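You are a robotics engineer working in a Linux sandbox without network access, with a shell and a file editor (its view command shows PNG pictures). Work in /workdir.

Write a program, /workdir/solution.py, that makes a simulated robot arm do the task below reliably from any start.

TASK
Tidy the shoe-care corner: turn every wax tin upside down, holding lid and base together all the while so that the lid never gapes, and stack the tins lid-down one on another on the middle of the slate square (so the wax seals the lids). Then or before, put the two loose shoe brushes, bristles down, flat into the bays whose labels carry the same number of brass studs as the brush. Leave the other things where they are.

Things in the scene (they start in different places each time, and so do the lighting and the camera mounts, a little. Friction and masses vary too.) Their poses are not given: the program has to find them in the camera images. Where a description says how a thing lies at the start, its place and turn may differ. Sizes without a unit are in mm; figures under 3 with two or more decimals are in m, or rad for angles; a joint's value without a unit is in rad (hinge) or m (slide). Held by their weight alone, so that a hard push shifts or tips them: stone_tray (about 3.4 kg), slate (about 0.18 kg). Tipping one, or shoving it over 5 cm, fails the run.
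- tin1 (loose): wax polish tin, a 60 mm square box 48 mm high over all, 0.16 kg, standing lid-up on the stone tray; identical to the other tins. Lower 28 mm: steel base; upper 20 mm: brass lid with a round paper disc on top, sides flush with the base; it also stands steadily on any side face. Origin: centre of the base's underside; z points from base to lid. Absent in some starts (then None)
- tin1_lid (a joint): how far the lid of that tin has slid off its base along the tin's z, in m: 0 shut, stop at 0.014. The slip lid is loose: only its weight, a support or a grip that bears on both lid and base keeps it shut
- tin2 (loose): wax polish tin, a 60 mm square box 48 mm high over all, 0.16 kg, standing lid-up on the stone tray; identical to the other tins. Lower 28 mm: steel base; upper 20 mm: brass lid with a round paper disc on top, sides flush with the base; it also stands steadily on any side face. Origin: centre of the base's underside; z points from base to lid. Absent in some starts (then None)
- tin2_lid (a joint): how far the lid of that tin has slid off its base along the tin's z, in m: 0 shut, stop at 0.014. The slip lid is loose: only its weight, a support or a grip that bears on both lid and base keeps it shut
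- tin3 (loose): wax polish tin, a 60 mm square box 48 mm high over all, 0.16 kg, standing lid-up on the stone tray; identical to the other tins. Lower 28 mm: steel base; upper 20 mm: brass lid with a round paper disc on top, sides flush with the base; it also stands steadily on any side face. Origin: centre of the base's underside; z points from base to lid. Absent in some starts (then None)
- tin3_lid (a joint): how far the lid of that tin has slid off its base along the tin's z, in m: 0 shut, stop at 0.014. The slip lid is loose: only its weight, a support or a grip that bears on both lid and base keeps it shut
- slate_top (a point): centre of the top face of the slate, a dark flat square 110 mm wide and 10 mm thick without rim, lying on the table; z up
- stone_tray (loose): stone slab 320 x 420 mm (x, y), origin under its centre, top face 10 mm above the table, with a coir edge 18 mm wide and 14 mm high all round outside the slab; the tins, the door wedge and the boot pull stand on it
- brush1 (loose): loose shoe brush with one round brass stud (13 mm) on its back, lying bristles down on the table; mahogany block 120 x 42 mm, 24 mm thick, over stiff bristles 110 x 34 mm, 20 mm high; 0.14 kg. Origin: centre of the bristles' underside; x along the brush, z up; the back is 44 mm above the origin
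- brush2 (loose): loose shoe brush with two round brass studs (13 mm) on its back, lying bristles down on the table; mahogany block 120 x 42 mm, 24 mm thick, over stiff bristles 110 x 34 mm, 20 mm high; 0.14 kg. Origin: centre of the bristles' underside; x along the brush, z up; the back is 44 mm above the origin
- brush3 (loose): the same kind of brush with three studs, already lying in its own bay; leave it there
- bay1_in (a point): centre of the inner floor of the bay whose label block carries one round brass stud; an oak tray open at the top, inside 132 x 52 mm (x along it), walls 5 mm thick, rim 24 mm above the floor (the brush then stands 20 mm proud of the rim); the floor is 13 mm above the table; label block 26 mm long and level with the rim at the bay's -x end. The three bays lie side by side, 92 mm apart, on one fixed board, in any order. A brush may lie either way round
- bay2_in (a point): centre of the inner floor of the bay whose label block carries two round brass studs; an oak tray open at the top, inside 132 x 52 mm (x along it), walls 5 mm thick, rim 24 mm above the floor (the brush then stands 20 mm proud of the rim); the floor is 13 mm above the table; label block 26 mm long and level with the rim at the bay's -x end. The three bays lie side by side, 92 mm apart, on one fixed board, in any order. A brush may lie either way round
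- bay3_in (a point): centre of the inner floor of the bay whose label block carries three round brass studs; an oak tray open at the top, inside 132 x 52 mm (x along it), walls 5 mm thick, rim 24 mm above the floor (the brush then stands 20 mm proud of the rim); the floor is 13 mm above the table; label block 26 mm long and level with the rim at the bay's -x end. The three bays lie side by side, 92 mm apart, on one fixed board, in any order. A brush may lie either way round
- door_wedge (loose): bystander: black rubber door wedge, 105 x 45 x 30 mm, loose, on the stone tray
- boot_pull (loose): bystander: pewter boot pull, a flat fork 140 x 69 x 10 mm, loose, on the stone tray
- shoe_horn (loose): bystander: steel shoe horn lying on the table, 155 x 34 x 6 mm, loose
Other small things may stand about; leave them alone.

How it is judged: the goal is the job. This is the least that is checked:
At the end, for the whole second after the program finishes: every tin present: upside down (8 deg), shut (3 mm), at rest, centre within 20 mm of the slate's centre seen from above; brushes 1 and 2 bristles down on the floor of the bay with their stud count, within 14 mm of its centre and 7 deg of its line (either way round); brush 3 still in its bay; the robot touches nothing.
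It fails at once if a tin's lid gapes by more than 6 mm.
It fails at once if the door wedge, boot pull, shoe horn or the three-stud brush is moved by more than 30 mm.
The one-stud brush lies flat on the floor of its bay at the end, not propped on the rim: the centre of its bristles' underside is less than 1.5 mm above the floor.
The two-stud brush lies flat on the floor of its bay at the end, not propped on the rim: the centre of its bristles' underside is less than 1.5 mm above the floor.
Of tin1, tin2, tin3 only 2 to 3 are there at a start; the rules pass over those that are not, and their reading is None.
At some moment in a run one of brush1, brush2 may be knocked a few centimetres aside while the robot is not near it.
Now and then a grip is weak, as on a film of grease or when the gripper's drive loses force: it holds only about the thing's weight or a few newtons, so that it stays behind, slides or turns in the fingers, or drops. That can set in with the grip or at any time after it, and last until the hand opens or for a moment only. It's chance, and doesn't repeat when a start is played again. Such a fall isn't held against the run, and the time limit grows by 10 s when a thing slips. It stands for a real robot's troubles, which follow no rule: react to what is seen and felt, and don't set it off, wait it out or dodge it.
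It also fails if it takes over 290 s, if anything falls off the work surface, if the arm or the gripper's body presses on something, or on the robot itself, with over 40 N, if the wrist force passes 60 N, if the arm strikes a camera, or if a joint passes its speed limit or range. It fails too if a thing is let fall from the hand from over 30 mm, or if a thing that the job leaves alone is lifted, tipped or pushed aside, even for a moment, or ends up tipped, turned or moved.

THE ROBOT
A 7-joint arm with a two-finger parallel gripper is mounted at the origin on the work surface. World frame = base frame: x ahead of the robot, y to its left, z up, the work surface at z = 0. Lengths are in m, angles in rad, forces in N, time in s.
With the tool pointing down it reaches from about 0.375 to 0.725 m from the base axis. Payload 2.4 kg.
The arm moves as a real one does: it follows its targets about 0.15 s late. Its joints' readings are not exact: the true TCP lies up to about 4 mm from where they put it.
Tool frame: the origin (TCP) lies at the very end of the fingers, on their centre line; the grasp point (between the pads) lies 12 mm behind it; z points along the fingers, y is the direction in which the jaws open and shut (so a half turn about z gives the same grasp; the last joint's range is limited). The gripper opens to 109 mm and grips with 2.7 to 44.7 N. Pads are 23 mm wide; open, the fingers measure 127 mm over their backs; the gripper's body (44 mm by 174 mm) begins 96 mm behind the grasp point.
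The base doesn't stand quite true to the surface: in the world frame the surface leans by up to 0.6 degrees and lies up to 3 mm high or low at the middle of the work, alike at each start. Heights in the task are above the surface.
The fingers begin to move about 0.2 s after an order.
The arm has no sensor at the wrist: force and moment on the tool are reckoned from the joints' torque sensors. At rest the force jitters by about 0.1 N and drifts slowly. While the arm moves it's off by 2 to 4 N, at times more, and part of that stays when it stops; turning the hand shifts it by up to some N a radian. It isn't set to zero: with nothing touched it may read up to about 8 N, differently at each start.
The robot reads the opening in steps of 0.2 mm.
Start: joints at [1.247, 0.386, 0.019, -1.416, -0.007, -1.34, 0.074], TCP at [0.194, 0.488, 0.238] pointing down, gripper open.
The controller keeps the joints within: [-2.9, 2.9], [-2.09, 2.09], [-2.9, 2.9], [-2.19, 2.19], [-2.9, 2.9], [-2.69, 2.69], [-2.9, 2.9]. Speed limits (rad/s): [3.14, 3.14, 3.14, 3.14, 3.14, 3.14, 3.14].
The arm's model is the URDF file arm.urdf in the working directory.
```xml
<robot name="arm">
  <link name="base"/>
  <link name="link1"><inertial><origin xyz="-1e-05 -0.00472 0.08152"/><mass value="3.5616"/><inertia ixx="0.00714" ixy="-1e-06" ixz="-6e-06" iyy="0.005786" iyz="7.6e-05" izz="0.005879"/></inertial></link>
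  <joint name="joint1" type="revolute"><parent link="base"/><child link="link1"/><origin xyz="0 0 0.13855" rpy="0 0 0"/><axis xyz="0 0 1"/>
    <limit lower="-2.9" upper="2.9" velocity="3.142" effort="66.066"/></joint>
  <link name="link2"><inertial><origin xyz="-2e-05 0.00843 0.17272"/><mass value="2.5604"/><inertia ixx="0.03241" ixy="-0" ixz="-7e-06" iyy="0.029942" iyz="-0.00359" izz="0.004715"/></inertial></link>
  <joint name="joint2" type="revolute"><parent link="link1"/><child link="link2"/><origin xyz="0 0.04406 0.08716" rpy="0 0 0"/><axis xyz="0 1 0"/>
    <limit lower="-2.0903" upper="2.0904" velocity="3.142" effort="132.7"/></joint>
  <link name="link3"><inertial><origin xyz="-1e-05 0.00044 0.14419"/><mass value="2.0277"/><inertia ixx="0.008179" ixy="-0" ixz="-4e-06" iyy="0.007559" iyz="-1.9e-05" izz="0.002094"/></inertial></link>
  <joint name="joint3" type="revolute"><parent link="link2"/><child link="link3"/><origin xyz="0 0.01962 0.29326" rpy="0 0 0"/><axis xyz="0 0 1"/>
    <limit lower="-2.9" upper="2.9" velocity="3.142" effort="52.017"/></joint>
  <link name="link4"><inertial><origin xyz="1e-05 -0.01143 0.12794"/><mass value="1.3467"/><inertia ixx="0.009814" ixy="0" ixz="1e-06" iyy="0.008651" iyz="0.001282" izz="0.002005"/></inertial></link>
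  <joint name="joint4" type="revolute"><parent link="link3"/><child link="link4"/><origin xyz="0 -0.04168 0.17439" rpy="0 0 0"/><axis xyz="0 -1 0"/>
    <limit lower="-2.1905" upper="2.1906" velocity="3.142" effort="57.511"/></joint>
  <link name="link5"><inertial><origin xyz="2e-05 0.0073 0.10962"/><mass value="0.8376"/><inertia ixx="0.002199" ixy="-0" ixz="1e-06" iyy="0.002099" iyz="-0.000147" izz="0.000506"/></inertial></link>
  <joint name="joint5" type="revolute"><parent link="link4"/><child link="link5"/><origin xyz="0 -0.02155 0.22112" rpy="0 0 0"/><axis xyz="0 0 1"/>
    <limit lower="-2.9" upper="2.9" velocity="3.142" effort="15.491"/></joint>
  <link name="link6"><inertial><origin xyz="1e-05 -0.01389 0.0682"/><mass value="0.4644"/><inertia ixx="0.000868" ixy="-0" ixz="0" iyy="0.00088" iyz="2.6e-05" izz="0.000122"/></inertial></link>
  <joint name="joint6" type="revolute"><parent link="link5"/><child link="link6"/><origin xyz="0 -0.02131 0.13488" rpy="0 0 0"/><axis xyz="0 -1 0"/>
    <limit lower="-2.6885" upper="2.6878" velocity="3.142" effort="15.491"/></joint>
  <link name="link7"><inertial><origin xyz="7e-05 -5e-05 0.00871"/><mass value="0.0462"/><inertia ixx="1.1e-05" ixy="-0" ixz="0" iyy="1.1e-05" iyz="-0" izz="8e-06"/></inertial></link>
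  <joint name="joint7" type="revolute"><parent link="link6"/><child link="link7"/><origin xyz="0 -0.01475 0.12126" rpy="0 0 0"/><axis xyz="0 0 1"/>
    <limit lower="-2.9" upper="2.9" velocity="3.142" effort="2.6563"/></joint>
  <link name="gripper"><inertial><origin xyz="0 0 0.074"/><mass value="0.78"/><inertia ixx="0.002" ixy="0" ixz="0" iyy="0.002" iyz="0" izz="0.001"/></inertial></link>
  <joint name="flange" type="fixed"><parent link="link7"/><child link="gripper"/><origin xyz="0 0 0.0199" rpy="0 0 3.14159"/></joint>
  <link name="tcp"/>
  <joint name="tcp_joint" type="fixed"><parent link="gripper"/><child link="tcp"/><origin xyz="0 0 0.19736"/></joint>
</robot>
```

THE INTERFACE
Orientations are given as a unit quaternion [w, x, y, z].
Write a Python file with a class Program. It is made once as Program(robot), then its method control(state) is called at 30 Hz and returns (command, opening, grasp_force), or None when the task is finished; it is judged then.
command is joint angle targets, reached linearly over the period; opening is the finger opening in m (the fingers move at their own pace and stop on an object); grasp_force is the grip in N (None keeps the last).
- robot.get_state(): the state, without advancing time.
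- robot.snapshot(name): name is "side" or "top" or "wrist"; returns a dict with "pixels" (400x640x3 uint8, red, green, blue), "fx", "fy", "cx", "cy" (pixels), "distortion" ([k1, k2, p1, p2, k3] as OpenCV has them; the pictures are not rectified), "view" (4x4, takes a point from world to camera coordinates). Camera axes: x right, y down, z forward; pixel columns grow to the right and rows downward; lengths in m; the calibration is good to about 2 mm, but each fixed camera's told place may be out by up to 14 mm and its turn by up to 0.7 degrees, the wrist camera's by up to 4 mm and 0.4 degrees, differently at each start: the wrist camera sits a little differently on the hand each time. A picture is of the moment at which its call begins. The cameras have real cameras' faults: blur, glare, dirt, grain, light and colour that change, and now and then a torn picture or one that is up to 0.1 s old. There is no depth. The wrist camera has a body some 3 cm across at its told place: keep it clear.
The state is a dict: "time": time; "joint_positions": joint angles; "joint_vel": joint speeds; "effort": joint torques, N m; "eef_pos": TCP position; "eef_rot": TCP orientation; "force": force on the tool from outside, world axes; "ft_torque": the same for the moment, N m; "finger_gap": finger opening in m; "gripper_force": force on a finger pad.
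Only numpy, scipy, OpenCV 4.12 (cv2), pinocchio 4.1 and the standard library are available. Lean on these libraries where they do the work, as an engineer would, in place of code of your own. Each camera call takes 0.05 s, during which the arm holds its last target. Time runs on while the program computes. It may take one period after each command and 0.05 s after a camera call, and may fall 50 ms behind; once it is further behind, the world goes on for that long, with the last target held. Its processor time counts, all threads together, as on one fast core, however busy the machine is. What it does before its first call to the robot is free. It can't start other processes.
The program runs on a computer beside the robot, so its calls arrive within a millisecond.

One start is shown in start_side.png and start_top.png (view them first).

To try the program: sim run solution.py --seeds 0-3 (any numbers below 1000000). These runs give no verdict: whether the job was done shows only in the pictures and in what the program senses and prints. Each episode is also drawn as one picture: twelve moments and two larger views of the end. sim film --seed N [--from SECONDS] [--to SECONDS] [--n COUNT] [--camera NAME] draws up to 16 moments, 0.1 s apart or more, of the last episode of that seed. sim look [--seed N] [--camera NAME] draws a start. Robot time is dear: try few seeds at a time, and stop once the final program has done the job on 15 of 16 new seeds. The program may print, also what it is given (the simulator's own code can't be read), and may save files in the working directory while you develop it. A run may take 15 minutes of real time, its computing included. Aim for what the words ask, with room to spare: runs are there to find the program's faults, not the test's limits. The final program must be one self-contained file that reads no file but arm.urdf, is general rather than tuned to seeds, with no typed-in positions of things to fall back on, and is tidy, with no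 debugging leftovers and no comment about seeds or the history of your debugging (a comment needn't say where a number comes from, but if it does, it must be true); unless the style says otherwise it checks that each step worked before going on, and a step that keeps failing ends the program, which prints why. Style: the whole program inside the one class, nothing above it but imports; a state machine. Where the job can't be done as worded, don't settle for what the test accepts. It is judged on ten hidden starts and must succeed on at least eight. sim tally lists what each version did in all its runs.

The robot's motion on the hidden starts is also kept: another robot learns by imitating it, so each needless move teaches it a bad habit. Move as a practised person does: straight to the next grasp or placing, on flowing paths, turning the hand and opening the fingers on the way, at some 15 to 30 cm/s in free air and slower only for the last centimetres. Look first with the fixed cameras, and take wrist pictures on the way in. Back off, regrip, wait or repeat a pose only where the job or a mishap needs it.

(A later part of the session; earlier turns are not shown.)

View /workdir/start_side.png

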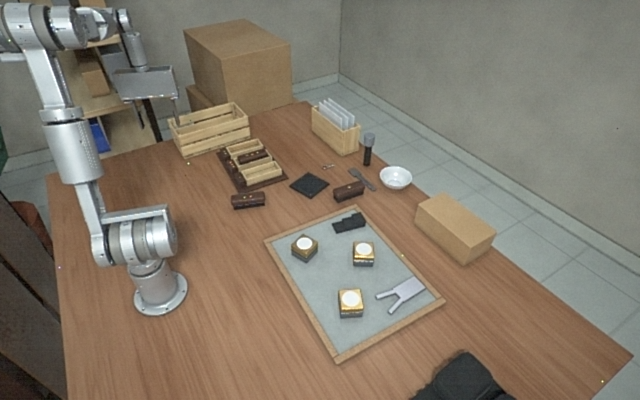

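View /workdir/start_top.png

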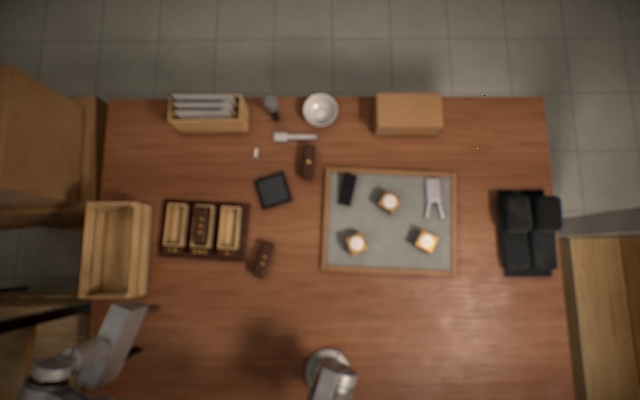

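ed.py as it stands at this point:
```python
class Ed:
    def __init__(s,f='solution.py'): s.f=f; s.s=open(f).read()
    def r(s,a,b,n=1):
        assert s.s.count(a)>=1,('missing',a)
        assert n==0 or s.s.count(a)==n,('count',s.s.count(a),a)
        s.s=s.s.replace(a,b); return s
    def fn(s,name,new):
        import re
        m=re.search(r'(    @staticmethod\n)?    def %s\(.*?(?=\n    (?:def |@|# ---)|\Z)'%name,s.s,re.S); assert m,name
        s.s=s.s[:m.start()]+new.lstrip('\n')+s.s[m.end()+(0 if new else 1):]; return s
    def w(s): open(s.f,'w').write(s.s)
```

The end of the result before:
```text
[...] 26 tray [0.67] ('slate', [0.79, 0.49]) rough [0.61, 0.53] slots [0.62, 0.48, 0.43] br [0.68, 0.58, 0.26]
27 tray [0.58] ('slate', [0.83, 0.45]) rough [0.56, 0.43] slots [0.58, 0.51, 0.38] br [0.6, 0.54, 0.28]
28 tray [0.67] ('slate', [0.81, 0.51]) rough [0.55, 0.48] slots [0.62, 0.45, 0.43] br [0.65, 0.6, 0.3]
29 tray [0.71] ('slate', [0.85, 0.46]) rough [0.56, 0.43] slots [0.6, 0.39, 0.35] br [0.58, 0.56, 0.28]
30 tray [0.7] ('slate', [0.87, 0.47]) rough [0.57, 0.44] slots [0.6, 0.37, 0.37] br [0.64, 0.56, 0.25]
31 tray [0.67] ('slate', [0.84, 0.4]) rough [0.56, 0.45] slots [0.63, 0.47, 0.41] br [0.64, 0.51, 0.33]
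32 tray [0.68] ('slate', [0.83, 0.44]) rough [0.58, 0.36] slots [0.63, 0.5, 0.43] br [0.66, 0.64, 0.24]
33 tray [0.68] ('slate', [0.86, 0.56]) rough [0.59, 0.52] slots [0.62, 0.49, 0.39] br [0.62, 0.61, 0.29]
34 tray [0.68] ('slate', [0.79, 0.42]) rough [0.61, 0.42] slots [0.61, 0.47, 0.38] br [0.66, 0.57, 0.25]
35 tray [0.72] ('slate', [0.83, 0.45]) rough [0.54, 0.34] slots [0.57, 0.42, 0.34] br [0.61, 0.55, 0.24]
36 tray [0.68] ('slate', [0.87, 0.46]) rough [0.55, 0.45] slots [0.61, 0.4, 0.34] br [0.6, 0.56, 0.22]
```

```bash
cd /workdir && python - <<'E'
from ed import Ed
e=Ed()
e.r('self.find_brushes(pics, 2) if score > 0.3]','self.find_brushes(pics, 2) if score > 0.35]')
e.r('''            if score > 0.2 and (alike < 0.8 or np.linalg.norm(at[:2] - thing.home[:2]) < 0.03):
''','''            likely = alike < 0.8 or np.linalg.norm(at[:2] - thing.home[:2]) < 0.03  # changed, or where it was
            if score > (0.2 if likely and thing.kind == "tin" else 0.35 if likely else 0.5):
''')
e.w()
E
awk 'length>120{print NR": "$0}' solution.py; sim film --seed 100 --from 31.5 --to 37.5 --n 16 --camera wrist
```

View /workdir/pics/film_45_100.png

View /workdir/pics/film_45_102.png

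```text
picture: /workdir/pics/part_3_100.png
```

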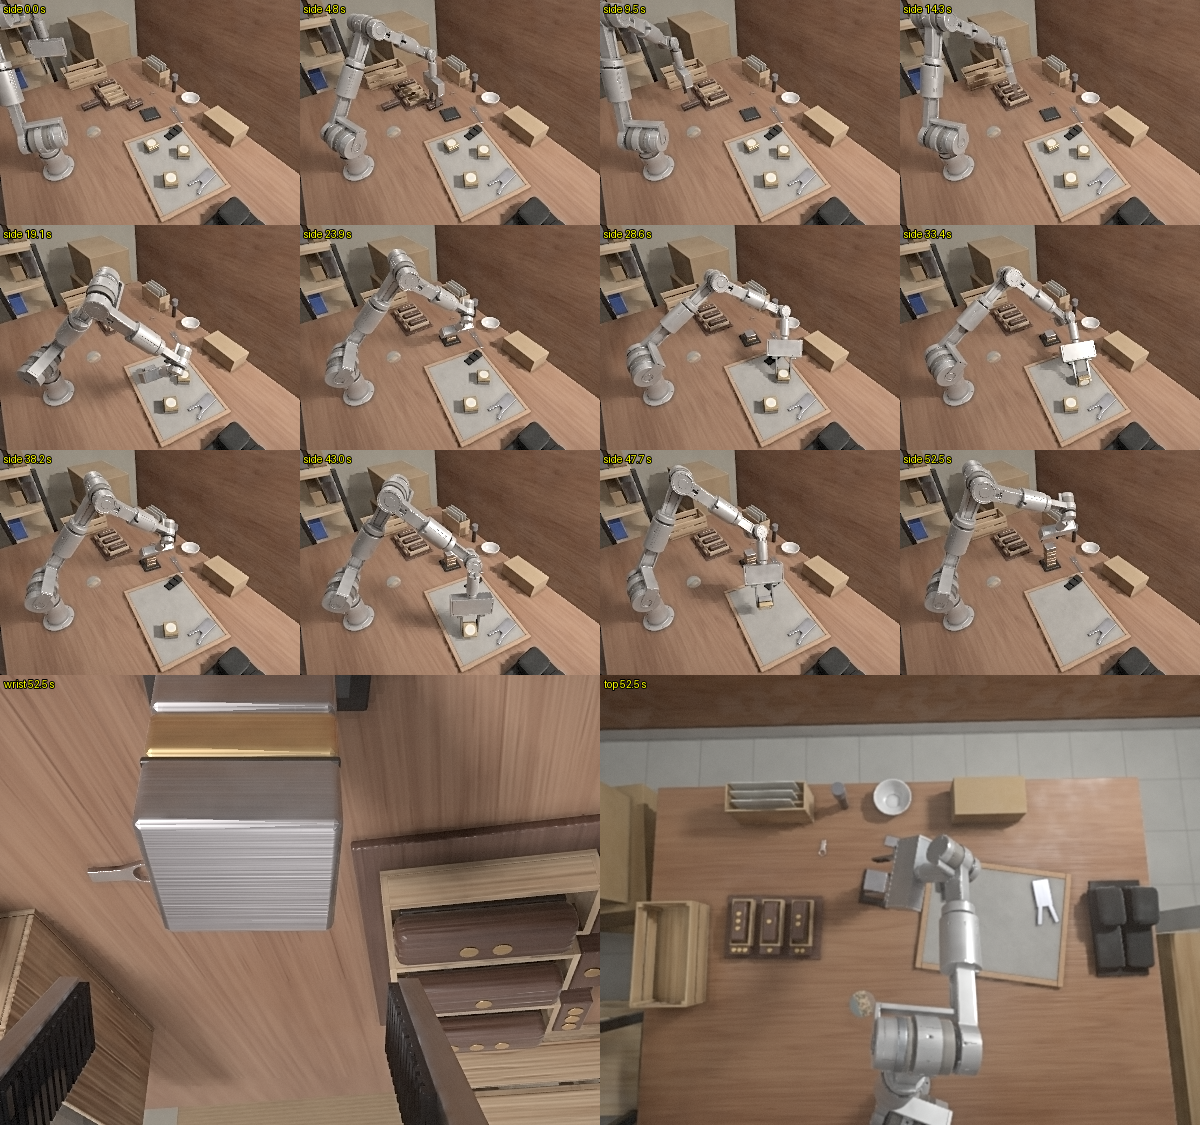

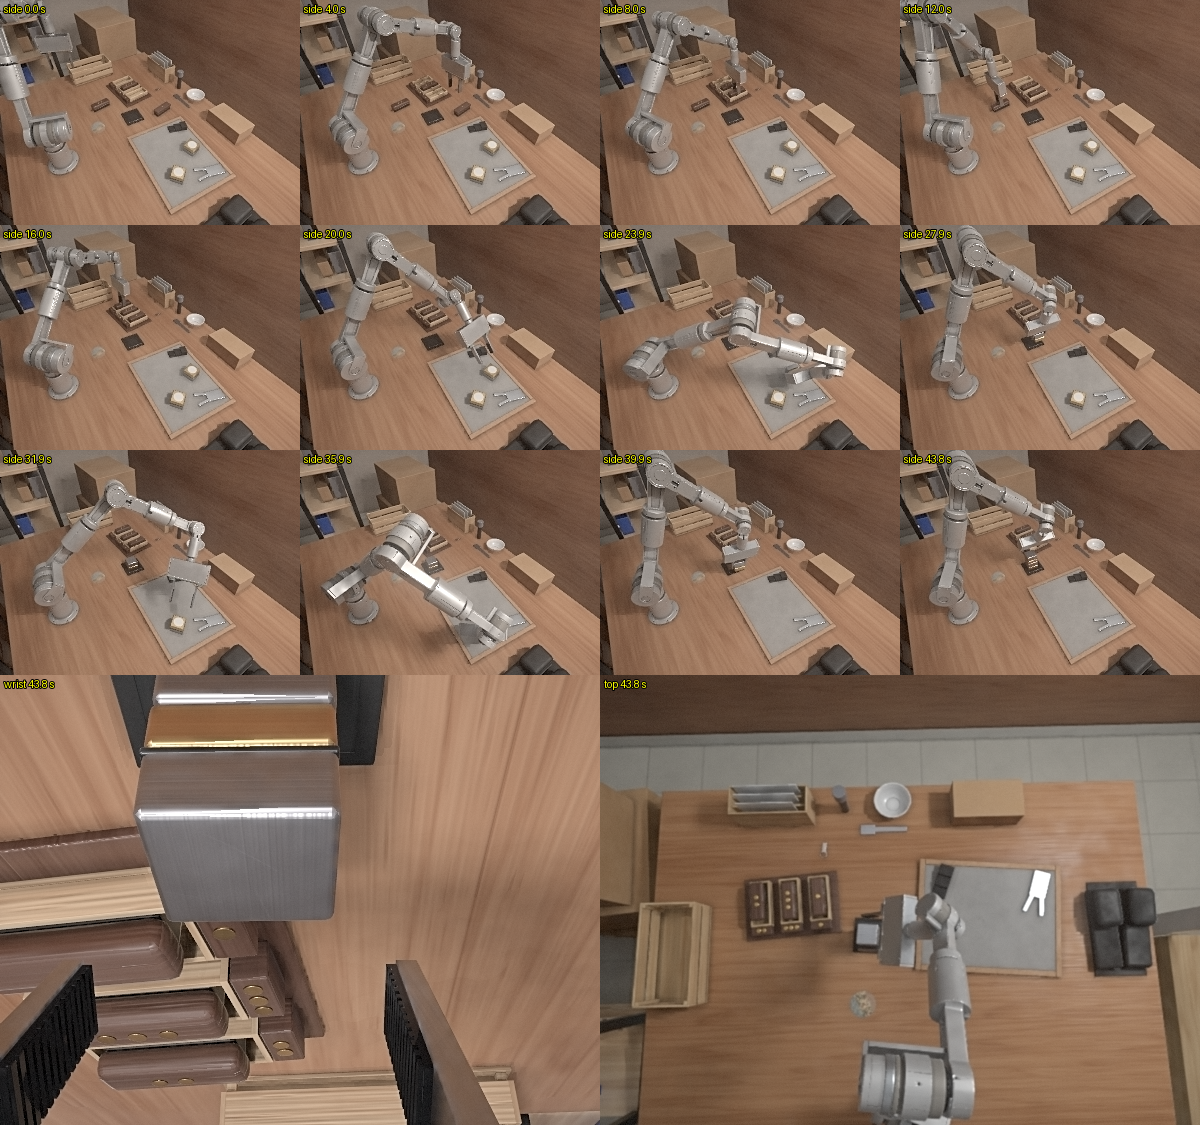

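```bash
cd /workdir && python - <<'E'
from ed import Ed
e=Ed()
e.r('''(0.2 if likely and thing.kind == "tin" else 0.35 if likely else 0.5)''','(0.25 if likely else 0.5)')
e.w()
E
md5sum solution.py; sim run solution.py --seeds 103-107
```

```text
ca888d396d470b6d59c2613bf772dcf0  solution.py
seed 103: ran (39.47 s, 1.05 s of it while the program computed)
  peaks (forces smoothed over 0.04 s; joint_speed as a share of its limit): {'wrist_N': 7.7, 'joint_speed': 0.87}
  printed:
    Done: 2 tins stacked lid-down, both brushes in their bays.
seed 104: ran (38.88 s, 1.29 s of it while the program computed)
  peaks (forces smoothed over 0.04 s; joint_speed as a share of its limit): {'wrist_N': 9.31, 'joint_speed': 0.75}
  printed:
    Done: 2 tins stacked lid-down, both brushes in their bays.
seed 105: ran (53.33 s, 1.7 s of it while the program computed)
  peaks (forces smoothed over 0.04 s; joint_speed as a share of its limit): {'wrist_N': 7.64, 'joint_speed': 0.84}
  printed:
    Done: 3 tins stacked lid-down, both brushes in their bays.
seed 106: ran (56.03 s, 1.1 s of it while the program computed)
  peaks (forces smoothed over 0.04 s; joint_speed as a share of its limit): {'wrist_N': 9.6, 'joint_speed': 0.8}
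  printed:
    23.7 s: the tin is held too weakly.
    Done: 3 tins stacked lid-down, both brushes in their bays.
seed 107: ran (41.14 s, 1.31 s of it while the program computed)
  peaks (forces smoothed over 0.04 s; joint_speed as a share of its limit): {'wrist_N': 7.9, 'joint_speed': 0.84}
  printed:
    Done: 2 tins stacked lid-down, both brushes in their bays.
seed 103 drawn, picture: /workdir/pics/film_75_103.png
seed 104 drawn, picture: /workdir/pics/film_75_104.png
seed 105 drawn, picture: /workdir/pics/film_75_105.png
seed 106 drawn, picture: /workdir/pics/film_75_106.png
seed 107 drawn, picture: /workdir/pics/film_75_107.png
5 run
```

```bash
cd /workdir && cat > ends.py <<'E'
import sys,glob,cv2,numpy as np,os
rows=[]
for s in sys.argv[1:]:
    f=max(glob.glob('pics/film_*_%s.png'%s),key=os.path.getmtime);im=cv2.imread(f)
    side=cv2.resize(im[450+50:450+170,900+80:900+220],(525,450),interpolation=cv2.INTER_CUBIC)
    top=cv2.resize(im[675+140:675+340,600+90:600+490],(900,450),interpolation=cv2.INTER_CUBIC)
    r=np.hstack([im[675:1125,:600],side,top]);cv2.putText(r,s,(10,60),0,1.5,(0,255,255),3);rows.append(r)
cv2.imwrite('pics/a.png',np.vstack(rows))
E
python ends.py 104 105 106 107; sim film --seed 106 --from 22.5 --to 28.5 --n 16 --camera wrist
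```

View /workdir/pics/a.png

```text
picture: /workdir/pics/part_4_106.png
```

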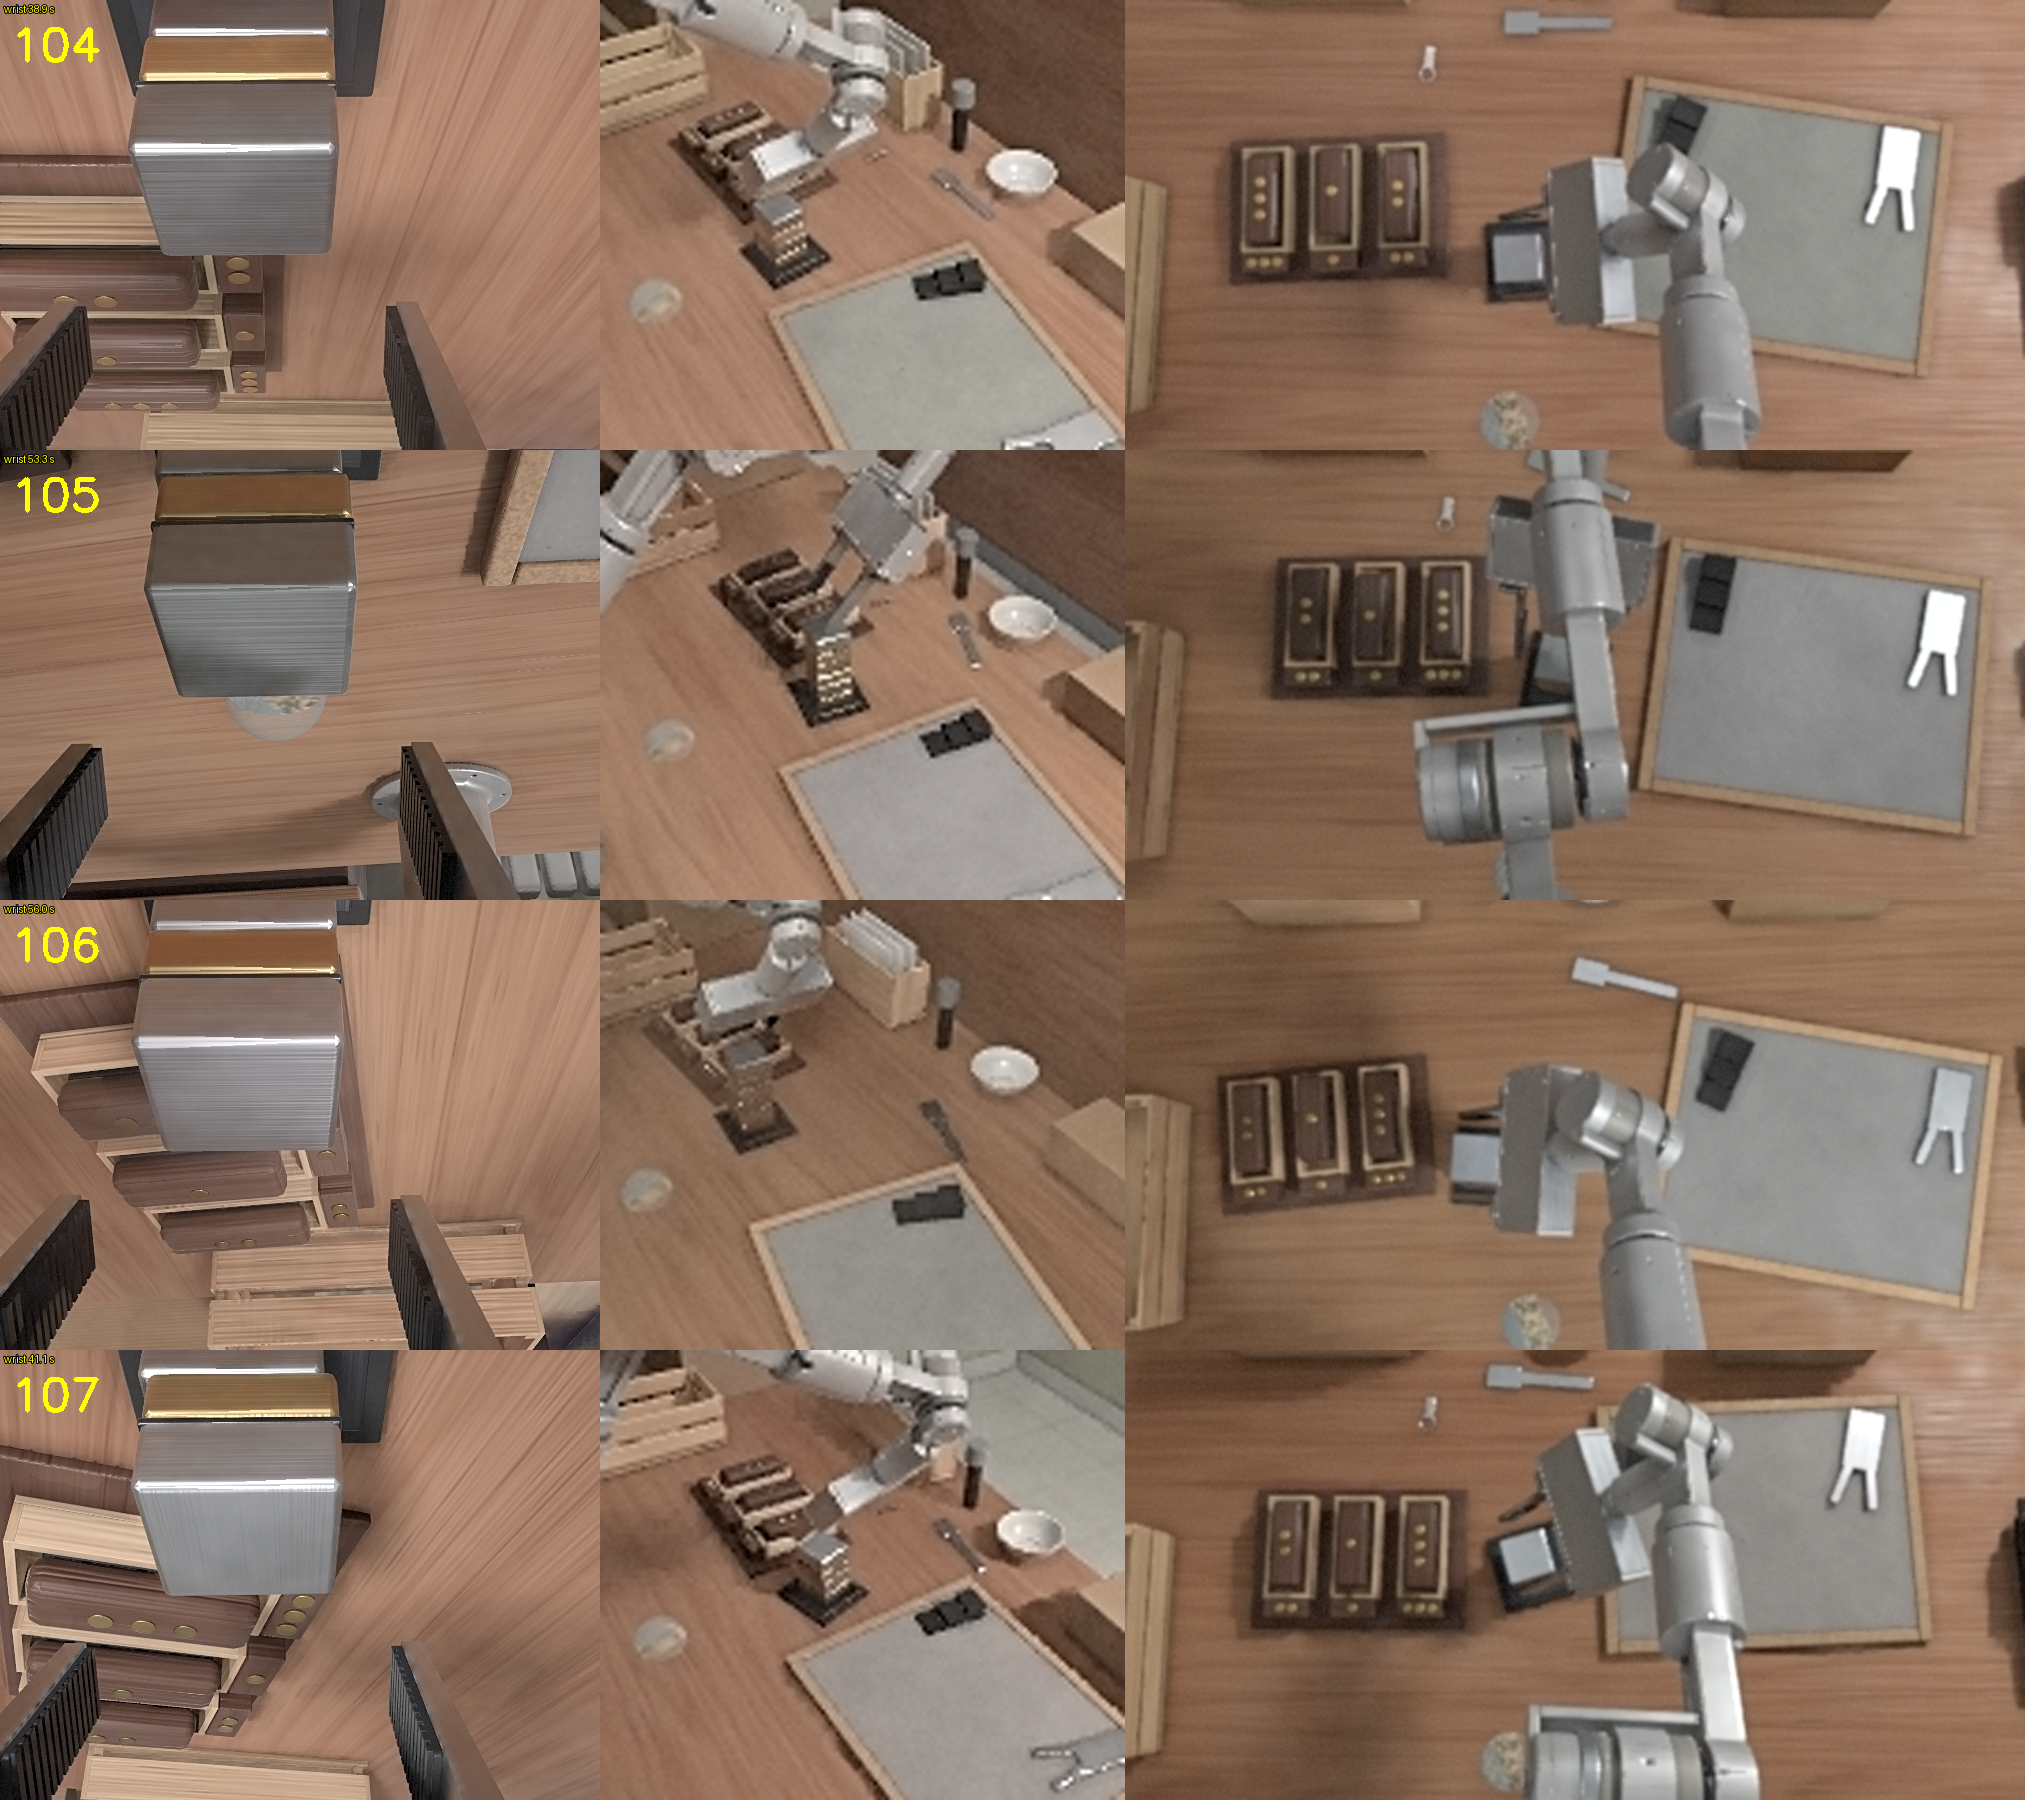

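View /workdir/pics/part_4_106.png

View /workdir/pics/part_3_100.png

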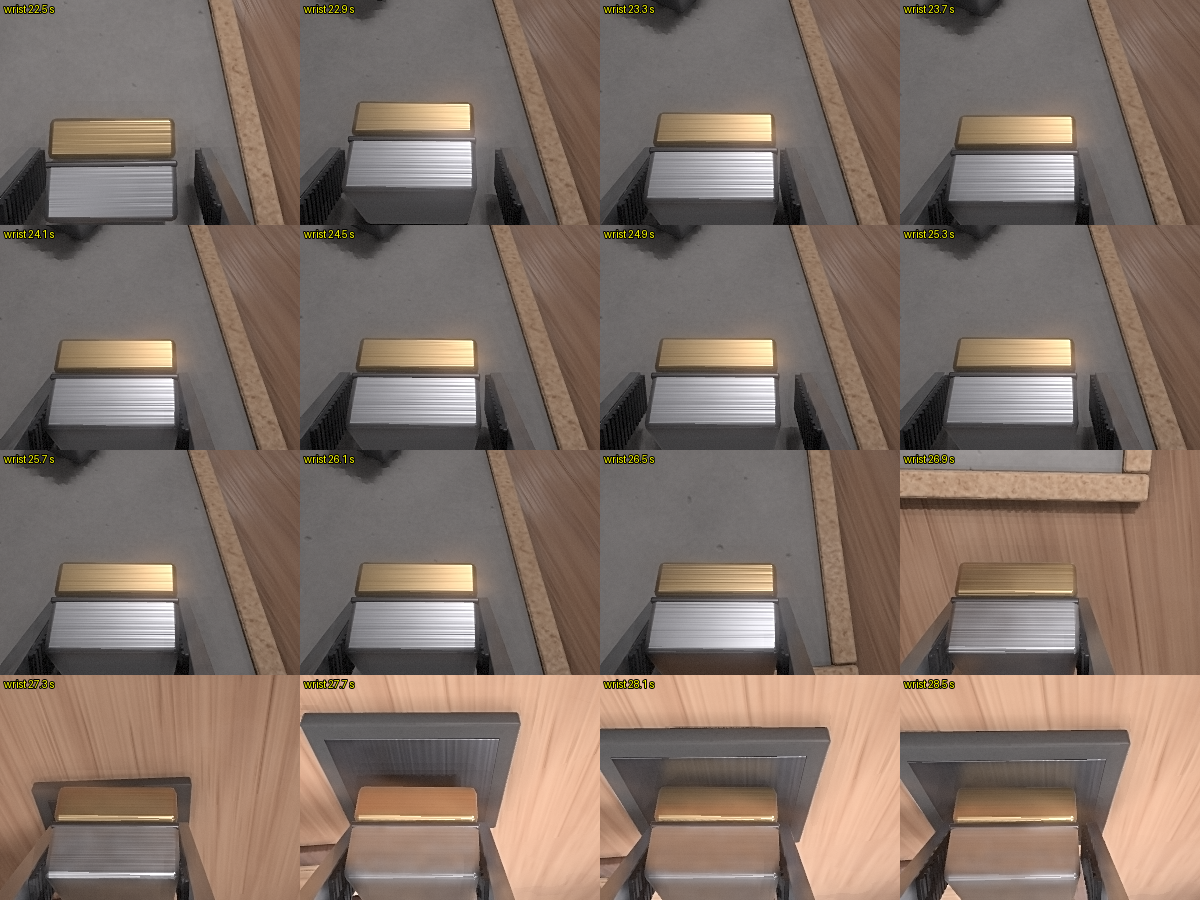

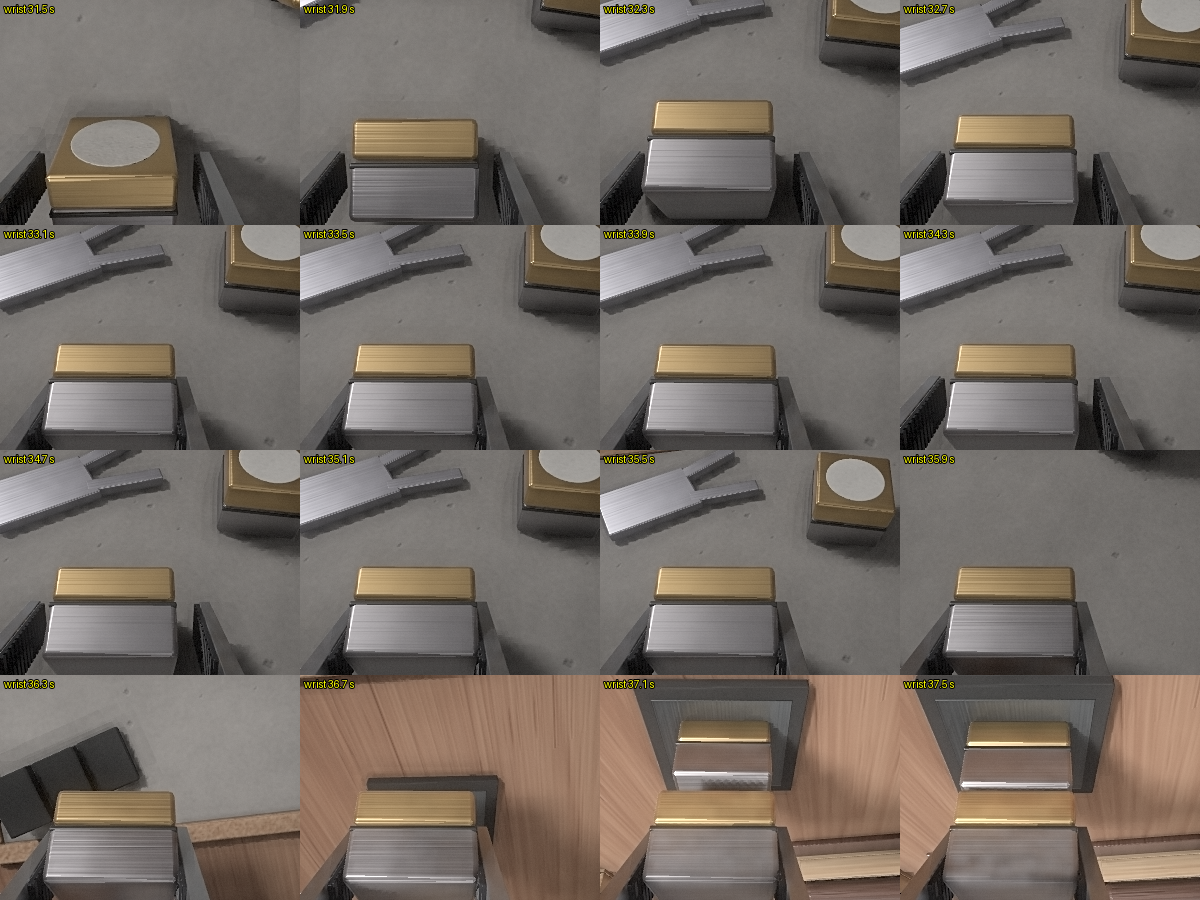

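```bash
cd /workdir && sim run solution.py --seeds 108-111 | grep -v drawn; python ends.py 108 109 110 111
```

View /workdir/pics/a.png

```text
seed 108: ran (45.98 s, 1.39 s of it while the program computed)
  peaks (forces smoothed over 0.04 s; joint_speed as a share of its limit): {'wrist_N': 10.5, 'joint_speed': 0.76}
  printed:
    5.8 s: the brush is held too weakly.
    13.9 s: the brush is held too weakly.
    22.8 s: the tin is held too weakly.
    Done: 2 tins stacked lid-down, both brushes in their bays.
seed 109: ran (51.87 s, 1.22 s of it while the program computed)
  peaks (forces smoothed over 0.04 s; joint_speed as a share of its limit): {'wrist_N': 7.61, 'joint_speed': 0.73}
  printed:
    Done: 3 tins stacked lid-down, both brushes in their bays.
seed 110: ran (55.33 s, 1.57 s of it while the program computed)
  peaks (forces smoothed over 0.04 s; joint_speed as a share of its limit): {'wrist_N': 19.27, 'joint_speed': 0.81}
  printed:
    39.9 s: the tin was reached for, but the hand met something.
    Done: 3 tins stacked lid-down, both brushes in their bays.
seed 111: ran (54.38 s, 1.47 s of it while the program computed)
  peaks (forces smoothed over 0.04 s; joint_speed as a share of its limit): {'wrist_N': 9.82, 'joint_speed': 0.9}
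  printed:
    42.2 s: the tin is held too weakly.
    Done: 3 tins stacked lid-down, both brushes in their bays.
4 run
```

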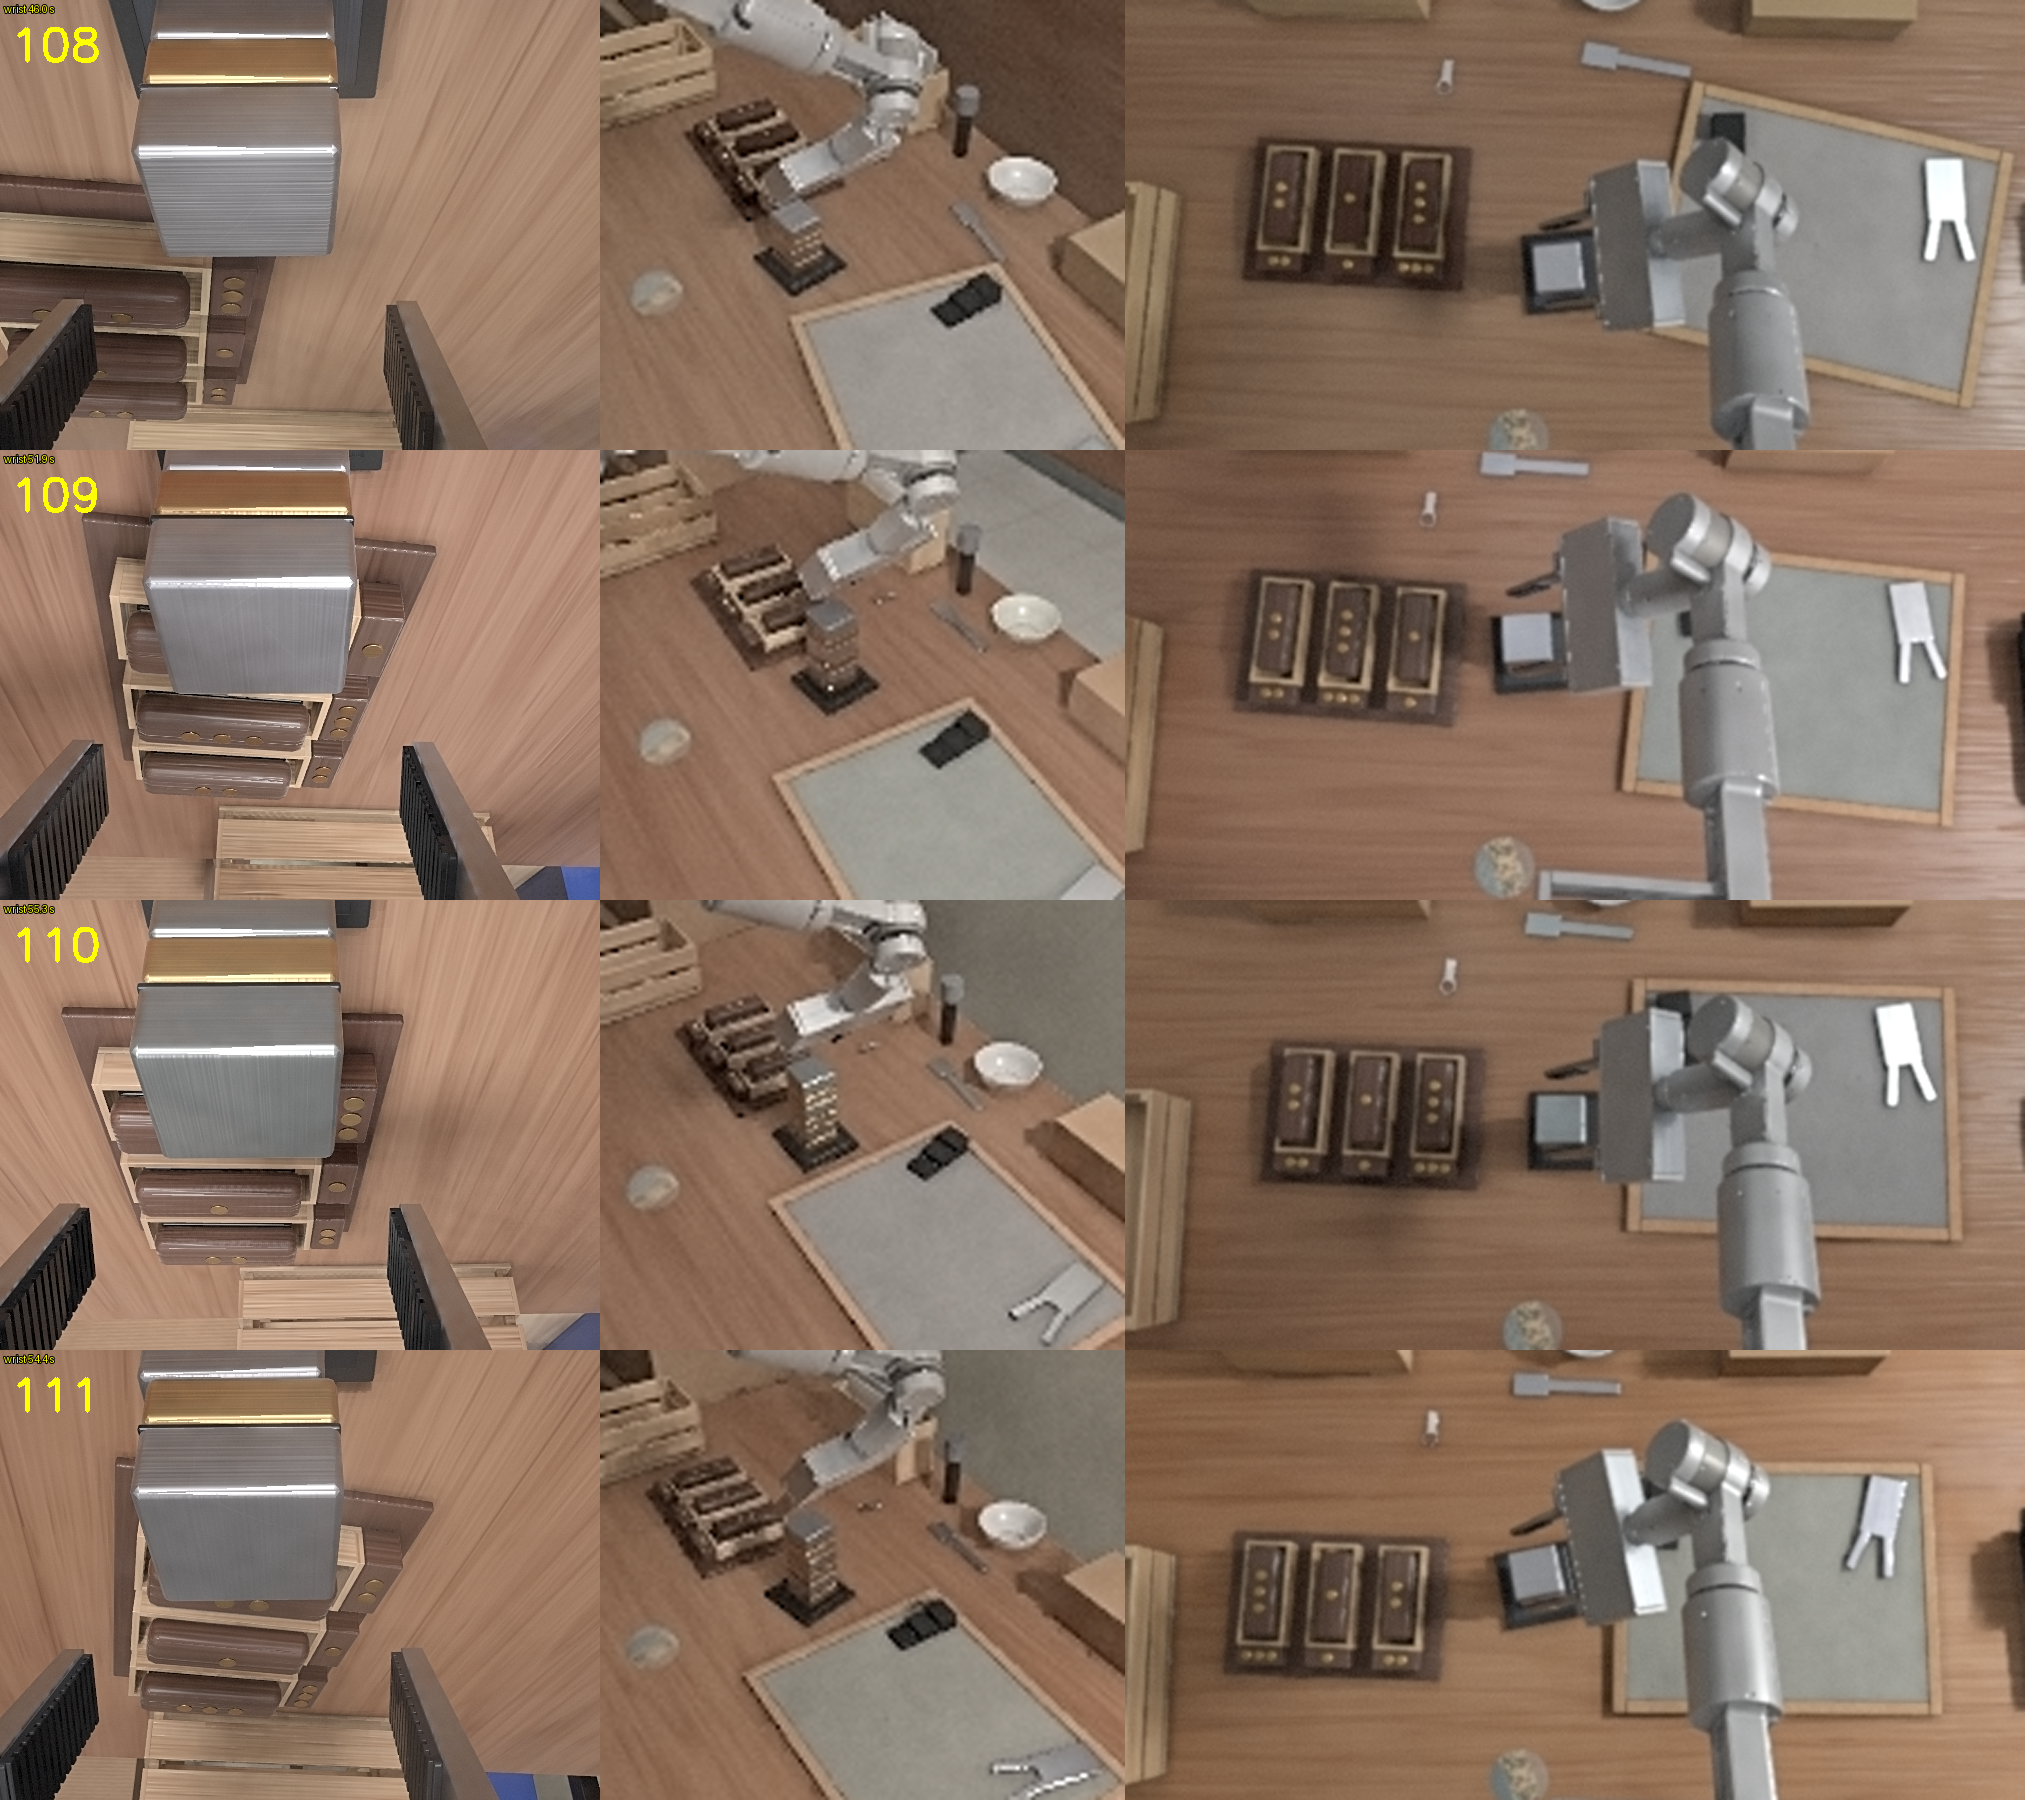

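```bash
cd /workdir && sim film --seed 110 --from 37.8 --to 41 --n 16 --camera side;  sim film --seed 110 --from 37.8 --to 41 --n 16 --camera wrist; sim tally | tail -3
```

View /workdir/pics/part_5_110.png

View /workdir/pics/part_6_110.png

```text
picture: /workdir/pics/part_5_110.png
picture: /workdir/pics/part_6_110.png
version 17, dev.py: 1 runs, on seeds 16; peak wrist force 7 N, highest fall 0 mm, largest shift of a thing to be left alone 0 mm
version 18, solution.py: 4 runs, on seeds 100-103; peak wrist force 21 N, highest fall 0 mm, largest shift of a thing to be left alone 0 mm
version 19, solution.py as it stands: 9 runs, on seeds 103-111; peak wrist force 19 N, highest fall 0 mm, largest shift of a thing to be left alone 0 mm
```

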